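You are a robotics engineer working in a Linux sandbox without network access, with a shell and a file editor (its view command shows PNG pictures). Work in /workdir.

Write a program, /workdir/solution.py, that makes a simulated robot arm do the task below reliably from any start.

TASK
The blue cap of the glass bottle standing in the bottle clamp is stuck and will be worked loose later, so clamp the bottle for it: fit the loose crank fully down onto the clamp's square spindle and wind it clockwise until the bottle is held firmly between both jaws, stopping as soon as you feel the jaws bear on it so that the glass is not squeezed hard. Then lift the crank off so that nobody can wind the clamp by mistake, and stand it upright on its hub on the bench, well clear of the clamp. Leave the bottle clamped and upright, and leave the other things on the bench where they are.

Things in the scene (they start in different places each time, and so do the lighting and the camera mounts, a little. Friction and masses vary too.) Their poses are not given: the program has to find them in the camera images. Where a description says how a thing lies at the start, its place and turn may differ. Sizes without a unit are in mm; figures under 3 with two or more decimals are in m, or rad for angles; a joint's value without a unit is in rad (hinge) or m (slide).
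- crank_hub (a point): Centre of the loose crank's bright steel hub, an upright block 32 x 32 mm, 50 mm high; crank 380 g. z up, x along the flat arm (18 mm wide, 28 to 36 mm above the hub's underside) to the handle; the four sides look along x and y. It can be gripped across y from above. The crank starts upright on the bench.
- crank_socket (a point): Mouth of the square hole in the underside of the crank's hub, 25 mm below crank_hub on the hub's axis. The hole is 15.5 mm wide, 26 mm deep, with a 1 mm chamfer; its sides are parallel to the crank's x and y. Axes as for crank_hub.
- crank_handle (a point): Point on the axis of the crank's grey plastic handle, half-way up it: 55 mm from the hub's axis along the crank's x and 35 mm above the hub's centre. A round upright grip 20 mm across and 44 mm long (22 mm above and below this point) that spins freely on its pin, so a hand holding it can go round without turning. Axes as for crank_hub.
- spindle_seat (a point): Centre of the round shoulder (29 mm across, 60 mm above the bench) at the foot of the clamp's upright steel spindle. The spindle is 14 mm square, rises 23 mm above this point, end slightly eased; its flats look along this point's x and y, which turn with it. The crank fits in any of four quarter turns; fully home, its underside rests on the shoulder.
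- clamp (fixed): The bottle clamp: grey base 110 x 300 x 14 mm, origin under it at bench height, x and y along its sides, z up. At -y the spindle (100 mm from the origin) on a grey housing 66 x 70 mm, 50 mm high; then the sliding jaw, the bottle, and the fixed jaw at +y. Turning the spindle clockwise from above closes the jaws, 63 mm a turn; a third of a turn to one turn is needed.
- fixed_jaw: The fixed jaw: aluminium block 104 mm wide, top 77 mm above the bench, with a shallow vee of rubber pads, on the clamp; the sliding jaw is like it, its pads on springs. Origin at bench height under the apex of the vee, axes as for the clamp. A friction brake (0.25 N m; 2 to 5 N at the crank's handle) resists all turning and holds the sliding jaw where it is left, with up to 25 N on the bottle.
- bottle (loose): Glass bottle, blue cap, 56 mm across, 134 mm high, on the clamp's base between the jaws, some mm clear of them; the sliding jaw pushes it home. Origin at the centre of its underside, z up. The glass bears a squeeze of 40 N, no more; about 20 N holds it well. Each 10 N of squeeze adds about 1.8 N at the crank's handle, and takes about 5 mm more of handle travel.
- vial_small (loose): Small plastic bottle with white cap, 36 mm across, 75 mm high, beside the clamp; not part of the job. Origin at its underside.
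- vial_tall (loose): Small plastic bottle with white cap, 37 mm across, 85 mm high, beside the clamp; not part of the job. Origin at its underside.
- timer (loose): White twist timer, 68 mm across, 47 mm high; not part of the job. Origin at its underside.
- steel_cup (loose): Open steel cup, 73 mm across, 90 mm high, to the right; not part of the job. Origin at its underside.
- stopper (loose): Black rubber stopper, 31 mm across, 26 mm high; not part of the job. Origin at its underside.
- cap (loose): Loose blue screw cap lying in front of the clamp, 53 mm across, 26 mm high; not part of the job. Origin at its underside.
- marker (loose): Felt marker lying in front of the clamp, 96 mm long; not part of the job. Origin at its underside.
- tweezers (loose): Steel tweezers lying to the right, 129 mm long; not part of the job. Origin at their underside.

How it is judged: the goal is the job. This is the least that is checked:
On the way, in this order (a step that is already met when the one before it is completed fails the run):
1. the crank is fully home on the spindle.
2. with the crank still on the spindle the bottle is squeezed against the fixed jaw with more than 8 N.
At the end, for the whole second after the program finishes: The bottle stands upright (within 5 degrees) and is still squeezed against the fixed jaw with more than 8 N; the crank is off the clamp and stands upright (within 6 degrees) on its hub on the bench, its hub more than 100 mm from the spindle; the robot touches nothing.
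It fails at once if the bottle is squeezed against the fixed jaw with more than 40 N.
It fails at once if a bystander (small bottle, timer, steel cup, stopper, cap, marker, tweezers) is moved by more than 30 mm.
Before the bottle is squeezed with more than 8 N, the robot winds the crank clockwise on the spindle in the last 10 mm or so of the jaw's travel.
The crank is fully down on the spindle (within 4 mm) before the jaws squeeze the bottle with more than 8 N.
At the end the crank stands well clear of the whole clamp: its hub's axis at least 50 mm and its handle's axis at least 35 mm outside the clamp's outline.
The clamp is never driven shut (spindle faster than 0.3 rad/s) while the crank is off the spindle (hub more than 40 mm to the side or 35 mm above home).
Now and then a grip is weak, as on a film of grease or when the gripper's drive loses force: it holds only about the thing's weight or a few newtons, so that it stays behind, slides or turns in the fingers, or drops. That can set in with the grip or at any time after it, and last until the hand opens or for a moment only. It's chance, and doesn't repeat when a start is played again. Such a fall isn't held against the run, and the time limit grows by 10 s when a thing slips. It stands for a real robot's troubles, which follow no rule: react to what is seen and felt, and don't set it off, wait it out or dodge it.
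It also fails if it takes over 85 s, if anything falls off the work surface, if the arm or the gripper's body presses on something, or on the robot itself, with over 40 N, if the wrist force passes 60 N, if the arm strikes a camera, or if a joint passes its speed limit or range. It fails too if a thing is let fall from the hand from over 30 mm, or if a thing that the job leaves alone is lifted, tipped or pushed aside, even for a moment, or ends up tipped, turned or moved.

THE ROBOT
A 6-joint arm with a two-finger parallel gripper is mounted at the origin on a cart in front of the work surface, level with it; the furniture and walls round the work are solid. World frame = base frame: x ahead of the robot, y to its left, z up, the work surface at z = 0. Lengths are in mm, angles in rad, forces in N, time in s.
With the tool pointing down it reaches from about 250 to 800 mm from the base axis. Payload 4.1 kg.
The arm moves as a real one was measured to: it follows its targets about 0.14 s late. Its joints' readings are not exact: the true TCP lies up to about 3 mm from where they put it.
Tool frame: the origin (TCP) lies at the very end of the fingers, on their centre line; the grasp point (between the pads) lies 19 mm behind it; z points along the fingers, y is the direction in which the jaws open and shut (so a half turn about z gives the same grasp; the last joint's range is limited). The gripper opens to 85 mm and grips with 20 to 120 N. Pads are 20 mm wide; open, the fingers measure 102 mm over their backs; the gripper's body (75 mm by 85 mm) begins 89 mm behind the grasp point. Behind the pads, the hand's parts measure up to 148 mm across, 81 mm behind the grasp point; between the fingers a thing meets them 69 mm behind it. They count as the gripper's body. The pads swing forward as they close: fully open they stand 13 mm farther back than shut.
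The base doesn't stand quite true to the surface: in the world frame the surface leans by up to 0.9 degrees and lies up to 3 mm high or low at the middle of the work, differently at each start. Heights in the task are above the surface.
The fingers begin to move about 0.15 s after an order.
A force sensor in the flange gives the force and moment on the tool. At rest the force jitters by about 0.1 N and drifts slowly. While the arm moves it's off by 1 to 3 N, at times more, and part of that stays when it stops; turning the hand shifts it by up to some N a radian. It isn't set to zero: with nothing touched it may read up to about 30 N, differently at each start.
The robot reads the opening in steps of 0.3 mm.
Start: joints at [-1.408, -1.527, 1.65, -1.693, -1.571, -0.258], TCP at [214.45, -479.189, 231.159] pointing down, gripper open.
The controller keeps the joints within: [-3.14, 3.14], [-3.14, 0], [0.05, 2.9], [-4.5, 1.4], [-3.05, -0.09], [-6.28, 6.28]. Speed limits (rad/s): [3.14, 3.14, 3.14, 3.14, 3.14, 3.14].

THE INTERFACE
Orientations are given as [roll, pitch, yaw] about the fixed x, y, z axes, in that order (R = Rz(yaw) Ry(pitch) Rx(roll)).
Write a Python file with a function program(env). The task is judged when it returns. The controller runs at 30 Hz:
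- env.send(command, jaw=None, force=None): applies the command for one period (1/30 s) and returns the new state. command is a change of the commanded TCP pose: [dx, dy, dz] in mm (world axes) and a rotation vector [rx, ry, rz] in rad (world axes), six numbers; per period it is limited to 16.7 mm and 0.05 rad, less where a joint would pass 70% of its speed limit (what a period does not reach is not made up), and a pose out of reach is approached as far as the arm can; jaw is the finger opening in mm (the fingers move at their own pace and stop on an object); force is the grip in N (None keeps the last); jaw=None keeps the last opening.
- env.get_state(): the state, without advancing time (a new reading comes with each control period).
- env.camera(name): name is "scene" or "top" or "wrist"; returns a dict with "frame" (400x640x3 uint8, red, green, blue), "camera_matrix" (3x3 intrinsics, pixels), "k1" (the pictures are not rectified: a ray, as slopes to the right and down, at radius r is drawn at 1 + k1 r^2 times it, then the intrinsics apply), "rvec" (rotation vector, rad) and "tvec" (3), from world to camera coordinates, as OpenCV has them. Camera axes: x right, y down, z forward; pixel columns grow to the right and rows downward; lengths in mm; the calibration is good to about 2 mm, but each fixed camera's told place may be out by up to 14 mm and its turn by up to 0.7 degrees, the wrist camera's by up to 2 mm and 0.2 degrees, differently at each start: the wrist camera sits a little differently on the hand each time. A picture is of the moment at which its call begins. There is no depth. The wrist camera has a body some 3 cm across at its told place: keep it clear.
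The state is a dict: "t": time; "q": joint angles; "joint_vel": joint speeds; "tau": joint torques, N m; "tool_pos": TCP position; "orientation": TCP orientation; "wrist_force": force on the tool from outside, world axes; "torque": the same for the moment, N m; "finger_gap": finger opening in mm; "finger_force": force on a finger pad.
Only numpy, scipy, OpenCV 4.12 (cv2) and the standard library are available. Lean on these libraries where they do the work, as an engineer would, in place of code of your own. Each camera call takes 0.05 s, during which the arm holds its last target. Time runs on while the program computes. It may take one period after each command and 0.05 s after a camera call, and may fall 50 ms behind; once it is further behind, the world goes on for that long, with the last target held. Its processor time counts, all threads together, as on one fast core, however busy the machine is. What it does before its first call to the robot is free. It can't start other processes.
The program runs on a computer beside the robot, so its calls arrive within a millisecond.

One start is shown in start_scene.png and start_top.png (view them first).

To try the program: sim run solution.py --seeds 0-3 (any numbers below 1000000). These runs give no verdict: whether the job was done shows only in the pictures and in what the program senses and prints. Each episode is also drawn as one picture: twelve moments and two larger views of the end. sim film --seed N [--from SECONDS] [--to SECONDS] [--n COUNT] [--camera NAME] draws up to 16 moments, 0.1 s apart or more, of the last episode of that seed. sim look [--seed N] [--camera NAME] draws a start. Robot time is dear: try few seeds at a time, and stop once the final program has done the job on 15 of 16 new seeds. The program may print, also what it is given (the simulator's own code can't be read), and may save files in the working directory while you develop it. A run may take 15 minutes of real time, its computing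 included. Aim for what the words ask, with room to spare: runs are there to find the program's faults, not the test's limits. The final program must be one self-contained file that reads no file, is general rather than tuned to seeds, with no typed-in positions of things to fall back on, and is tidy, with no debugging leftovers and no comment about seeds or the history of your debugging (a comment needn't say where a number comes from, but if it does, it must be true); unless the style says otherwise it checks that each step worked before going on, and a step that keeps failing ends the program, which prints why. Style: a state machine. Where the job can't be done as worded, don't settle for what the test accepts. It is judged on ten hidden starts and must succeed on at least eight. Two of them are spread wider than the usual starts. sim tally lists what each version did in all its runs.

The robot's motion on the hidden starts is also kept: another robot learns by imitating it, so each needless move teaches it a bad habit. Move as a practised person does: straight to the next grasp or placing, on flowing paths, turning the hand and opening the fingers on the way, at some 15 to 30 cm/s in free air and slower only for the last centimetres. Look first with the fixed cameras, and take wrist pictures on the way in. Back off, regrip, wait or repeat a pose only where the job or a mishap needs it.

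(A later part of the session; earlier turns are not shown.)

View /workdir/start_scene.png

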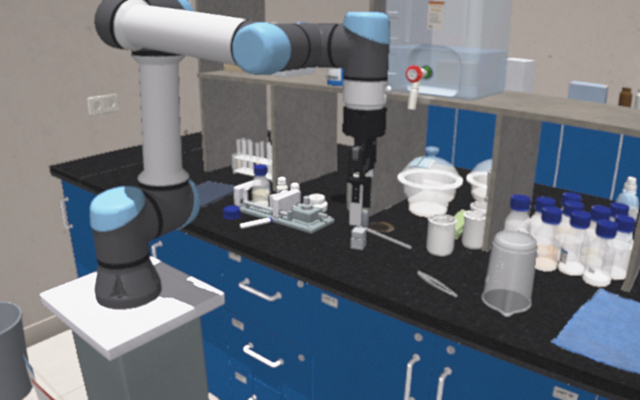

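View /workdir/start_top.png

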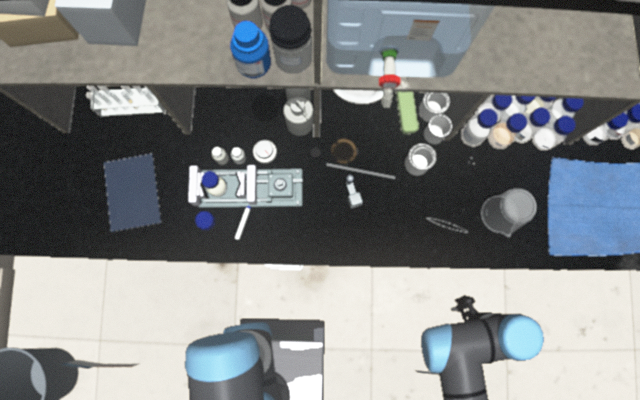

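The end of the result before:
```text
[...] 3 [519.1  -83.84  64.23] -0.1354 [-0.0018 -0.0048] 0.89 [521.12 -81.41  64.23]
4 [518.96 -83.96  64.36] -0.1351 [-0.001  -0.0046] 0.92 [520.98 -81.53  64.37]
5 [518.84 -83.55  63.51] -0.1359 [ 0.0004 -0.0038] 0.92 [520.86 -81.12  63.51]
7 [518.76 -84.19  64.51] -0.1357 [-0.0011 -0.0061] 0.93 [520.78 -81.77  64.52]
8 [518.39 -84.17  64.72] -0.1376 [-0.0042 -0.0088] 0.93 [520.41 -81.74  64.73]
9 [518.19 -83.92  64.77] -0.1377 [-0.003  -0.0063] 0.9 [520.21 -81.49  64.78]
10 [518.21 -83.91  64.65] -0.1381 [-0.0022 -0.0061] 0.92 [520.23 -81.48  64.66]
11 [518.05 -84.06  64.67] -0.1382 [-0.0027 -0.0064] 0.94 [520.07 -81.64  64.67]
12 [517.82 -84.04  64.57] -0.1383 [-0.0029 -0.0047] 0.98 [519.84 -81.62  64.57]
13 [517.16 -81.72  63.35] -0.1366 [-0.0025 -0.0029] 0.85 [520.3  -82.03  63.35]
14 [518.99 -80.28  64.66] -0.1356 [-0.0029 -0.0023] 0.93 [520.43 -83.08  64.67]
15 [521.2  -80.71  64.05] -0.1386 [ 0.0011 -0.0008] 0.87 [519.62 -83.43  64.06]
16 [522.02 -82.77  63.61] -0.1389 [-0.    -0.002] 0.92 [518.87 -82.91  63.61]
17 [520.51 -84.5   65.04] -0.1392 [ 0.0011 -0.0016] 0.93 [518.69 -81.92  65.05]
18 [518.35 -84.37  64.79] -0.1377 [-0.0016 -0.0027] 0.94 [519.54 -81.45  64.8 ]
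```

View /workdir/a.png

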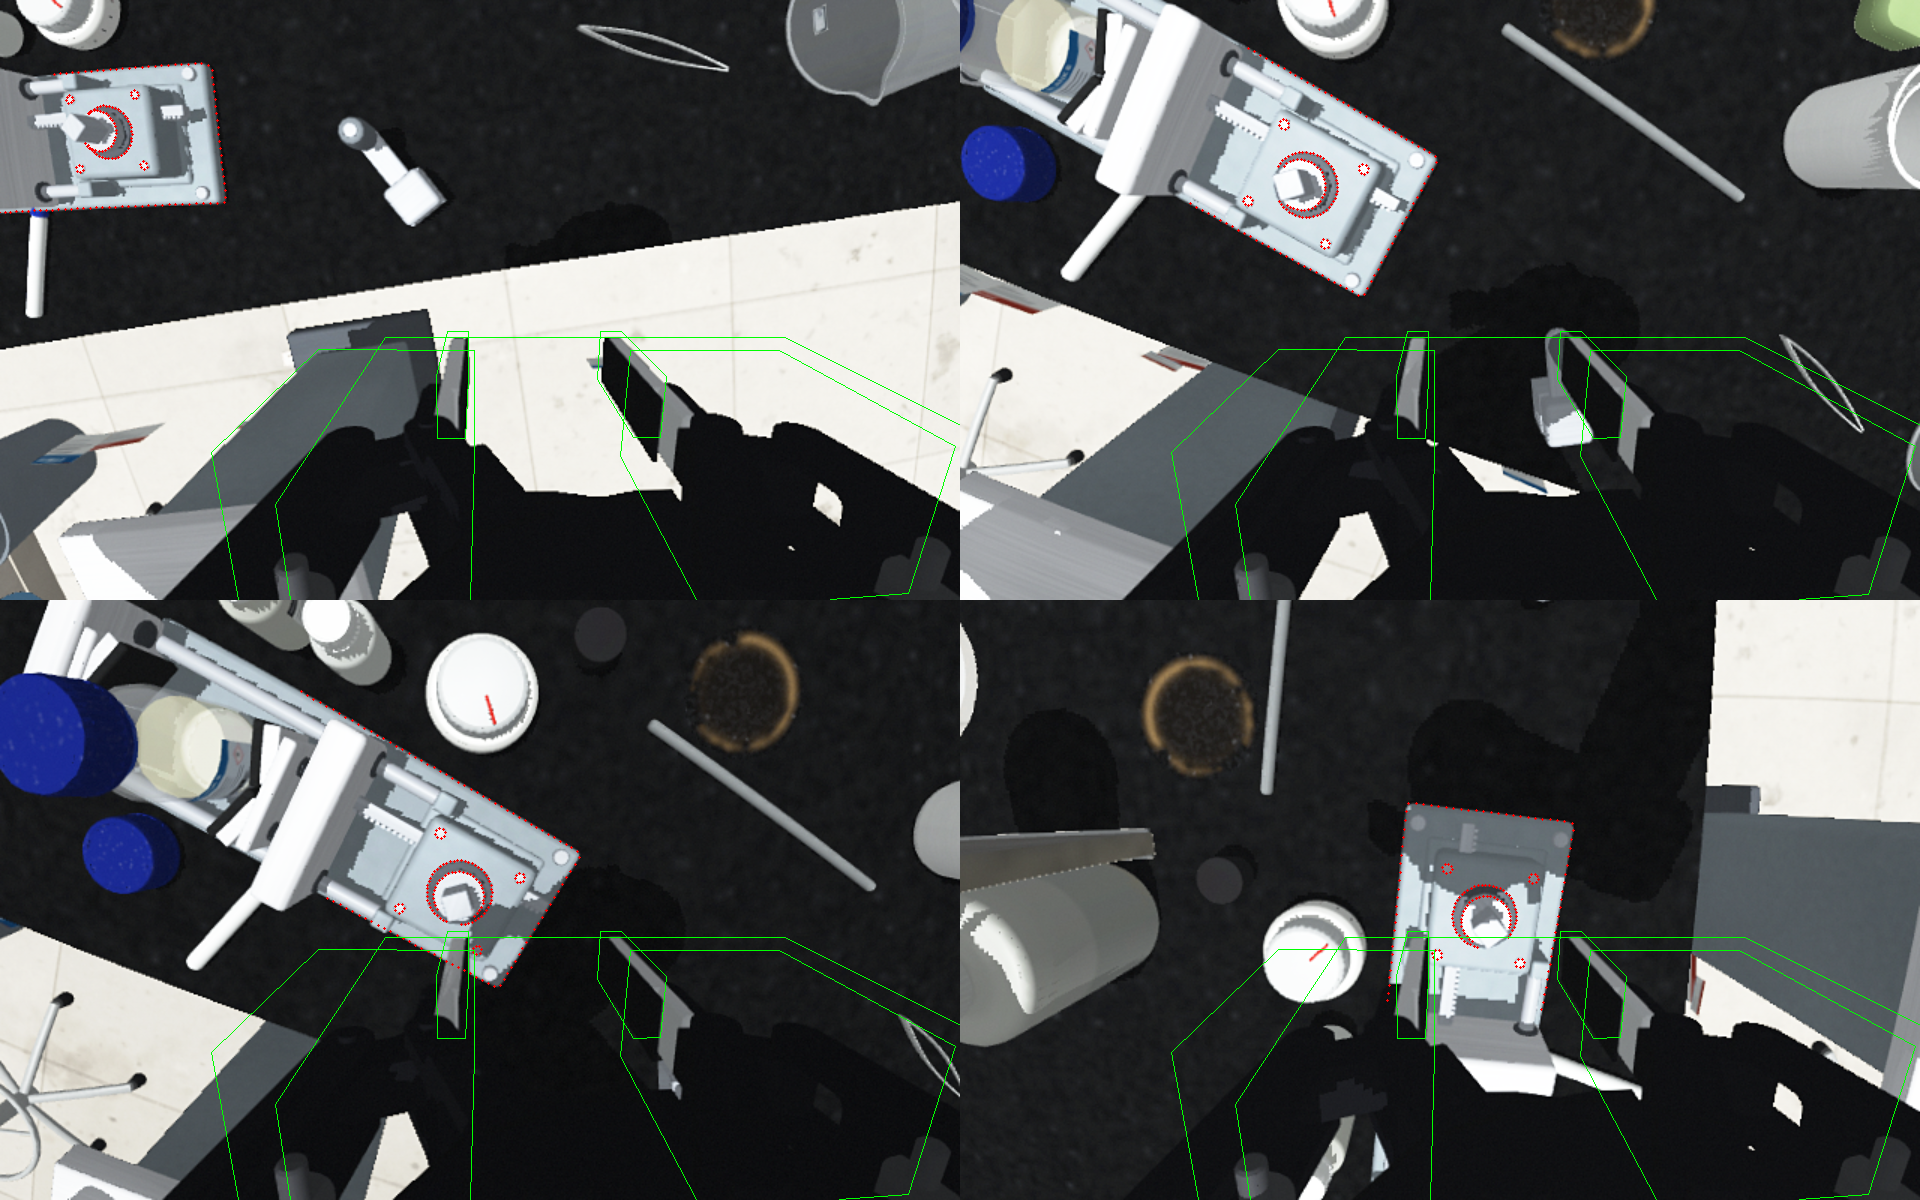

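```bash
cd /workdir; cat > mod.py <<'E'


# ---------------------------------------------------------------- the things and how they are found

HUB_WIDTH, SPINDLE_HEIGHT, SEAT_HEIGHT = 32.0, 23.0, 60.0

# Crank: origin at the socket's mouth, x towards the handle.
HUB_FOOT = box((-16, 16), (-16, 16), (0, 27))
HUB_HEAD = box((-16, 16), (-16, 16), (26, 50), 3)
CRANK_ARM = np.vstack([box((10, 55), (-9, 9), (28, 36)), lathe(55, 0, [(9, 28), (9, 36)], 12)])
HANDLE = lathe(55, 0, [(8, 38), (9.7, 50), (10, 60), (9.7, 70), (8, 82)], 16)
CRANK = [HUB_FOOT, HUB_HEAD, CRANK_ARM, HANDLE]

# Clamp: origin at the spindle's seat, y towards the bottle.
BASE_X, BASE_Y = (-54.6, 54.6), (-59.5, 240)
BASE = box(BASE_X, BASE_Y, (-60, -46), 2)
HOUSING = box((-33, 33), (-35, 35), (-46, -10))
JAWS = box((-52, 52), (70, 240), (-46, 17))
DARK_RING = lathe(0, 0, [(18.9, -10), (18.9, -8.7)], 32)
SHOULDER = lathe(0, 0, [(14.2, 0)], 32)
SCREWS = [lathe(x, y, [(2.8, -8.3)], 12) for x in (-25, 25) for y in (-26, 26)]
SPINDLE = lathe(0, 0, [(9, 0), (9, SPINDLE_HEIGHT)], 12)


def hand_bodies(tool, gap):
    """The parts of the hand that hide things from the wrist camera."""
    parts = [box((-90, -6), (-130, 130), (-90, -89))]
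    for side in (-1, 1):
        parts.append(box((-10, 10), (side * gap / 2, side * (gap / 2 + 8)), (-50, -1)))
        parts.append(box((-30, 8), (side * (gap / 2 - 2), side * 75), (-75, -50)))
    return [tool(part) for part in parts]


def gather(view, pieces):
    """Edge points of (body, +1 if brighter than its background, spacing, bodies in front) pieces."""
    points, normals, signs = [], [], []
    for body, sign, spacing, others in pieces:
        p, n = view.outline(body, spacing)
        keep = ~view.covered(p, others, 0.7)
        points.append(p[keep])
        normals.append(n[keep])
        signs.append(np.full(keep.sum(), sign))
    return np.vstack(points), np.vstack(normals), np.concatenate(signs)


def crank_edges(view, pose):
    parts = [pose(part) for part in CRANK]
    return gather(view, [(part, 1, 2.0, [p for p in parts if p is not part]) for part in parts])


def clamp_edges(view, pose):
    spindle = [pose(SPINDLE)]
    pieces = [(pose(BASE), 1, 5.0, [pose(JAWS), pose(HOUSING)]),
              (pose(DARK_RING), -1, 2.0, spindle), (pose(SHOULDER), 1, 2.0, spindle)]
    return gather(view, pieces + [(pose(screw), 1, 2.5, []) for screw in SCREWS])


def crank_paint(pose):
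    return [(pose(part), shade) for part, shade in zip(CRANK, (0.7, 1.0, 1.0, 0.55))]


def clamp_paint(pose):
    return [(pose(BASE), 1.0)]


def match(view, paint, guess, yaws, radius):
    """Slide a drawing of the thing over the picture, within radius mm of guess; returns the best (score, pose)."""
    best = (-1.0, guess)
    anchor = view.project(guess.p)
    scale = view.K[0, 0] / view.to_camera(guess.p)[2]
    margin, slide = int(10 * scale) + 2, int(radius * scale) + 1
    for yaw in yaws:
        shapes = [(view.project(view.hull(body)), shade) for body, shade in paint(Pose.upright(guess.p, yaw))]
        corners = np.vstack([shape for shape, _ in shapes])
        low = np.maximum(corners.min(0) - margin, slide).astype(int)
        high = np.minimum(corners.max(0) + margin, np.array(view.grey.shape[::-1]) - slide).astype(int)
        if (high - low).min() < 12:
            continue
        drawing = np.zeros((high - low)[::-1], np.uint8)
        for shape, shade in shapes:
            cv2.fillConvexPoly(drawing, np.round((shape - low) * 16).astype(np.int32), int(255 * shade), cv2.LINE_8, 4)
        drawing = cv2.GaussianBlur(drawing.astype(np.float32), (0, 0), 1.0)
        window = view.log[low[1] - slide:high[1] + slide, low[0] - slide:high[0] + slide]
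        _, score, _, at = cv2.minMaxLoc(cv2.matchTemplate(window, drawing, cv2.TM_CCOEFF_NORMED))
        if score > best[0] and drawing.std() > 1:
            best = (score, Pose.upright(view.on_plane(anchor + at - slide, guess.p[2]), yaw))
    return best


class BenchMap:
    """The bench within the arm's reach, seen square from above, one cell to CELL mm."""

    CELL, CORNER, SHAPE = 3.0, np.array([300.0, -690.0]), (160, 380)

    def __init__(self, view, z):
        self.xy = self.CORNER + self.CELL * np.moveaxis(np.indices(self.SHAPE), 0, -1)
        pixels = view.project(np.dstack([self.xy, np.full(self.SHAPE, z)]))
        self.rgb = sample(view.rgb, pixels).astype(np.float32)
        self.log = cv2.GaussianBlur(sample(view.log, pixels), (0, 0), 0.7)
        level = cv2.medianBlur((self.log * 45).astype(np.uint8), 71) / 45.0
        self.rise = (self.log - np.minimum(level, np.median(level) + 0.6)).astype(np.float32)

    def cells(self, xy):
        """(column, row) of bench positions."""
        return ((np.asarray(xy)[..., :2] - self.CORNER) / self.CELL)[..., ::-1]


def outside_base(clamp, xy):
    """Distance of bench positions from the clamp's outline."""
    local = (xy - clamp.p[:2]) @ Pose.upright(clamp.p, clamp.yaw).R[:2, :2]
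    low, high = np.array([BASE_X, BASE_Y]).T
    return np.linalg.norm(np.maximum(np.maximum(low - local, local - high), 0), axis=-1)


def spot_clamp(view):
    """The clamp's rough pose: the bright oblong of its size, with the blue cap at its +y end."""
    bench = BenchMap(view, 14.0)
    blue = np.clip(bench.rgb[..., 2] - bench.rgb[..., :2].max(-1) - 25, 0, 40) / 40
    bright = np.clip(bench.rise / 0.7, 0, 1) * (1 - blue)
    bright, blue = (cv2.resize(m, None, fx=0.5, fy=0.5, interpolation=cv2.INTER_AREA) for m in (bright, blue))
    grid = np.moveaxis(np.indices((61, 61)) - 30, 0, -1) * 2 * bench.CELL
    best = (-1.0, None, 0.0)
    for yaw in np.arange(0, np.pi, np.pi / 36):
        u, v = np.moveaxis(grid @ rot([0, 0, yaw])[:2, :2], -1, 0)
        beyond = np.maximum(np.abs(u) - 55, np.abs(v) - 150)
        inside, around = beyond < 0, (beyond > 3) & (beyond < 25)
        score = cv2.filter2D(bright, -1, (inside / inside.sum() - around / around.sum()).astype(np.float32))
        _, top, _, (col, row) = cv2.minMaxLoc(score)
        if top > best[0]:
            cap_side = cv2.filter2D(blue, -1, (inside * v).astype(np.float32))[row, col]
            best = (top, bench.CORNER + (2 * np.array([row, col]) + 0.5) * bench.CELL, yaw + np.pi * (cap_side < 0))
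    score, middle, yaw = best
    if score < 0.3:
        return None
    return Pose.upright(Pose.upright([*middle, SEAT_HEIGHT], yaw)([0, -np.mean(BASE_Y), 0]), wrap(yaw))


def spot_crank(view, clamp):
    """Rough poses of whatever looks like the standing crank, the likeliest first."""
    bench = BenchMap(view, 45.0)
    bright = np.clip(bench.rise / 0.9, 0, 1)
    away = outside_base(clamp, bench.xy)
    bright[away < 8] = 0
    blob = cv2.blur(bright, (9, 9)) - 1.2 * cv2.blur(bright, (31, 31))
    peaks = np.argwhere((blob == cv2.dilate(blob, np.ones((13, 13)))) & (blob > 0.2) & (away > 15))
    found = []
    for cell in sorted(peaks, key=lambda c: -blob[tuple(c)])[:6]:
        guess = Pose.upright([*bench.xy[tuple(cell)], 0], 0)
        score, pose = match(view, crank_paint, guess, np.arange(16) * np.pi / 8, 24)
        found.append(match(view, crank_paint, pose, pose.yaw + np.arange(-2, 3) * 0.09, 5))
    return sorted(found, key=lambda f: -f[0])


SPINDLE_YAWS = np.radians(np.arange(0, 90, 1.5))


def spindle_votes(view, clamp, hidden):
    """For each of SPINDLE_YAWS, how well the square spindle's edges would lie on the picture's."""
    upright = Pose.upright(clamp.p, 0)
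    if view.covered(upright(SPINDLE), hidden, 1).any() or not view.contains(view.project(upright(SPINDLE)), 3).all():
        return np.zeros(len(SPINDLE_YAWS))
    angle = (SPINDLE_YAWS[:, None] + np.arange(4) * np.pi / 2).reshape(-1, 1, 1)
    out = np.concatenate([np.cos(angle), np.sin(angle), 0 * angle], -1)
    along, up = np.cross([0, 0, 1], out), np.array([0, 0, 1.0])
    t = np.linspace(-0.8, 0.8, 9)[:, None]
    facing = ((view.centre - clamp.p - 7 * out) * out).sum(-1) > 0
    beside = ((view.centre - clamp.p - 7 * along) * along).sum(-1) > 0
    lines = [(6.8 * out + 7 * t * along + SPINDLE_HEIGHT * up, along, 1.0),
             (7 * out + 7 * t * along, along, 0.7 * facing),
             (7 * out + 7 * along + SPINDLE_HEIGHT * (1 + t) / 2 * up, up, 0.7 * (facing ^ beside))]
    votes = 0
    for points, tangent, weight in lines:
        pixels = view.project(clamp.p + points)
        d = view.project(clamp.p + points + tangent) - pixels
        length = np.linalg.norm(d, axis=-1, keepdims=True) + 1e-9
        normal = d[..., ::-1] * [1, -1] / length
        profile = np.stack([sample(view.log, pixels + s * normal) for s in (-1.5, -0.75, 0, 0.75, 1.5)])
        steps = np.clip(profile[2:] - profile[:-2], -0.3, 0.3)
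        strength = np.sqrt(np.abs(steps.mean(-1))).max(0)[:, None]
        votes = votes + (strength * weight * length.mean(1)).reshape(-1, 4).sum(1)
    return votes - votes.mean()
E
cat vis.py mod.py > lib.py; cat > t1.py <<'E'
from lib import *
import pickle,time
log,pics=pickle.load(open('d/survey.pkl','rb'))
V=[View(p[2]) for p in pics]
def tool(s): return Pose(s['tool_pos'],Rotation.from_euler('xyz',s['orientation']).as_matrix())
T=[tool(p[1]) for p in pics]
d=pickle.load(open('d/start0.pkl','rb')); top=View(d['top'])
t=time.time(); cl=spot_clamp(top); t1=time.time(); cr=spot_crank(top,cl); print(t1-t,time.time()-t1,cl.p,cl.yaw,[(round(s,2),p.p.round(),round(p.yaw,2)) for s,p in cr])
cr=cr[0][1]; ims=[]
for i,v in enumerate(V):
    H=hand_bodies(T[i],56)
    t0=time.time(); s,g=match(v,clamp_paint,cl,[cl.yaw],35); t1=time.time()
    p,sh=fit(v,clamp_edges,g,[15,15,5,.008,.008,.1],H,(9,6,4,3,2)); t2=time.time()
    vo=spindle_votes(v,p,H); t3=time.time()
    print(i,'clamp %.2f'%s,g.p.round(),p.p.round(1),'%.3f %.2f'%(p.yaw,sh),'spin',np.degrees(SPINDLE_YAWS[vo.argmax()]).round(1),vo.max().round(2),np.round([t1-t0,t2-t1,t3-t2],3))
    if i in (0,1,3,5,6,7,13,16):
        t0=time.time(); s,g=match(v,crank_paint,cr,cr.yaw+np.array([-.2,0,.2]),35); t1=time.time()
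        p,sh=fit(v,crank_edges,g,[15,15,4,.008,.008,.3],H);t2=time.time()
        print('      crank %.2f'%s,g.p.round(),p.p.round(1),'%.3f %.2f'%(p.yaw,sh),np.round([t1-t0,t2-t1],3))
        u=np.round(v.project(p([25,0,40]))).astype(int); im=cv2.copyMakeBorder(v.rgb,99,99,99,99,0)[u[1]+99-60:u[1]+99+60,u[0]+39:u[0]+159]; im=cv2.resize(im,None,fx=4,fy=4,interpolation=cv2.INTER_CUBIC)
        for q in v.project(crank_edges(v,p)[0]): cv2.circle(im,tuple(((q-u+60+.5)*4-.5).round().astype(int).tolist()),1,(255,0,0),-1)
        ims.append(im)
cv2.imwrite('a.png',np.vstack([np.hstack(ims[:4]),np.hstack(ims[4:])])[...,::-1])
ims=[]
for s in range(2,26):
    sh=dict(d['top']); sh['frame']=cv2.imread(f'looks/top{s}.png')[...,::-1].copy(); v=View(sh)
    cl=spot_clamp(v); cr=spot_crank(v,cl); print(s,[round(x[0],2) for x in cr])
    im=sh['frame'].copy()
    for b in [cl(BASE),cl(SHOULDER)]+[cr[0][1](b) for b in CRANK]: cv2.polylines(im,[v.project(v.hull(b)).round().astype(np.int32)],1,(255,0,0))
    ims.append(cv2.resize(im[100:280,150:490],None,fx=1.45,fy=1.45))
cv2.imwrite('b.png',np.vstack([np.hstack(ims[i:i+4]) for i in range(0,24,4)])[...,::-1])
E
python3 t1.py
```

View /workdir/a.png

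View /workdir/b.png

```text
0.3081703186035156 0.28870582580566406 [ 513.82825197 -123.37889971   60.        ] -0.17453292519943273 [(0.97, array([ 441., -300.,    0.]), np.float64(0.48)), (0.77, array([642.,  78.,   0.]), np.float64(0.0)), (0.75, array([639.,  27.,   0.]), np.float64(1.57)), (0.72, array([ 480., -276.,    0.]), np.float64(-2.57)), (0.72, array([576., 161.,   0.]), np.float64(-0.09)), (0.71, array([546., 162.,   0.]), np.float64(-0.18))]
0 clamp 0.83 [525. -73.  60.] [522.7 -77.3  60.9] -0.142 0.93 spin 0.0 0.0 [0.007 0.02  0.001]
      crank 0.94 [ 436. -293.    0.] [ 436.4 -295.4    0.8] 0.510 0.93 [0.015 0.03 ]
1 clamp 0.86 [520. -83.  60.] [519.2 -82.7  64.5] -0.137 0.89 spin 37.5 0.21 [0.006 0.022 0.004]
      crank 0.96 [ 434. -296.    0.] [ 435.1 -296.8   -0.8] 0.515 0.96 [0.014 0.021]
2 clamp 0.83 [518. -87.  60.] [519.1 -83.8  64. ] -0.136 0.90 spin 34.5 0.33 [0.008 0.024 0.004]
3 clamp 0.82 [518. -86.  60.] [519.1 -83.8  64. ] -0.135 0.90 spin 37.5 0.36 [0.008 0.019 0.004]
      crank 0.94 [ 434. -297.    0.] [ 4.343e+02 -2.985e+02 -1.000e-01] 0.512 1.00 [0.012 0.02 ]
4 clamp 0.82 [517. -88.  60.] [519.  -83.9  64.2] -0.135 0.94 spin 36.0 0.47 [0.008 0.018 0.003]
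5 clamp 0.88 [517. -89.  60.] [518.9 -83.5  63.4] -0.136 0.92 spin 0.0 0.0 [0.009 0.021 0.001]
      crank 0.92 [ 433. -298.    0.] [ 434.3 -298.5    1.5] 0.510 0.98 [0.017 0.026]
6 clamp 0.90 [517. -89.  60.] [518.9 -83.6  63.5] -0.135 0.91 spin 0.0 0.0 [0.01  0.02  0.001]
      crank 0.92 [ 433. -298.    0.] [ 434.4 -298.6    1.7] 0.511 0.97 [0.018 0.022]
7 clamp 0.82 [516. -90.  60.] [518.3 -88.   64.4] -0.134 0.38 spin 37.5 0.36 [0.009 0.024 0.004]
      crank 0.91 [ 433. -299.    0.] [ 434.1 -298.4    1.3] 0.504 0.99 [0.018 0.024]
8 clamp 0.79 [516. -90.  60.] [518.4 -84.2  64.5] -0.138 0.93 spin 34.5 0.62 [0.019 0.024 0.004]
9 clamp 0.68 [513. -92.  60.] [518.1 -83.9  64.4] -0.138 0.92 spin 40.5 0.54 [0.012 0.019 0.003]
10 clamp 0.67 [514. -92.  60.] [518.1 -83.9  64.3] -0.138 0.94 spin 37.5 0.48 [0.013 0.032 0.006]
11 clamp 0.65 [514. -92.  60.] [518.  -84.   64.3] -0.138 0.93 spin 36.0 0.52 [0.022 0.037 0.004]
12 clamp 0.59 [514. -93.  60.] [517.7 -84.2  63.8] -0.138 0.97 spin 31.5 0.35 [0.032 0.031 0.005]
13 clamp 0.60 [515. -87.  60.] [517.1 -81.8  63.4] -0.137 0.87 spin 31.5 0.54 [0.012 0.024 0.003]
      crank 0.94 [ 430. -296.    0.] [ 431.9 -296.8   -0.8] 0.496 0.98 [0.016 0.021]
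14 clamp 0.45 [515. -89.  60.] [517.5 -93.   64.2] -0.136 0.26 spin 13.5 0.27 [0.011 0.019 0.003]
15 clamp 0.53 [520. -87.  60.] [521.2 -80.7  64.3] -0.140 0.88 spin 37.5 0.54 [0.019 0.028 0.004]
16 clamp 0.70 [519. -89.  60.] [522.  -82.8  63.7] -0.138 0.93 spin 37.5 0.49 [0.012 0.031 0.006]
      crank 0.96 [ 437. -297.    0.] [ 4.375e+02 -2.980e+02 -2.000e-01] 0.491 0.96 [0.025 0.04 ]
17 clamp 0.66 [517. -91.  60.] [520.6 -84.6  64.4] -0.140 0.94 spin 34.5 0.91 [0.018 0.036 0.005]
18 clamp 0.60 [515. -92.  60.] [518.3 -84.5  63.9] -0.137 0.94 spin 33.0 0.82 [0.018 0.024 0.005]
2 [0.97, 0.8, 0.76, 0.71, 0.63, 0.55]
3 [0.92, 0.74, 0.72, 0.69, 0.64, 0.57]
4 [0.9, 0.81, 0.79, 0.63, 0.53, 0.47]
5 [0.97, 0.79, 0.75, 0.7, 0.65, 0.62]
6 [0.96, 0.79, 0.75, 0.74, 0.72, 0.7]
7 [0.97, 0.8, 0.79, 0.76, 0.71, 0.7]
8 [0.95, 0.75, 0.73, 0.7, 0.59, 0.47]
9 [0.96, 0.78, 0.75, 0.74, 0.65, 0.64]
10 [0.97, 0.78, 0.75, 0.7, 0.7, 0.63]
11 [0.97, 0.84, 0.79, 0.77, 0.71, 0.67]
12 [0.96, 0.77, 0.74, 0.72, 0.72, 0.65]
13 [0.95, 0.75, 0.75, 0.75, 0.7, 0.62]
14 [0.97, 0.83, 0.74, 0.71, 0.7, 0.59]
15 [0.97, 0.78, 0.77, 0.74, 0.71, 0.68]
16 [0.91, 0.76, 0.73, 0.71, 0.65, 0.5]
17 [0.96, 0.8, 0.76, 0.75, 0.72, 0.72]
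18 [0.98, 0.78, 0.76, 0.76, 0.67, 0.62]
19 [0.97, 0.74, 0.73, 0.67, 0.64, 0.6]
20 [0.94, 0.77, 0.75, 0.65, 0.59, 0.59]
21 [0.93, 0.73, 0.72, 0.72, 0.62, 0.46]
22 [0.98, 0.77, 0.75, 0.73, 0.72, 0.65]
23 [0.95, 0.75, 0.73, 0.69, 0.52, 0.51]
24 [0.96, 0.78, 0.74, 0.73, 0.69, 0.62]
25 [0.96, 0.8, 0.77, 0.76, 0.7, 0.66]
```

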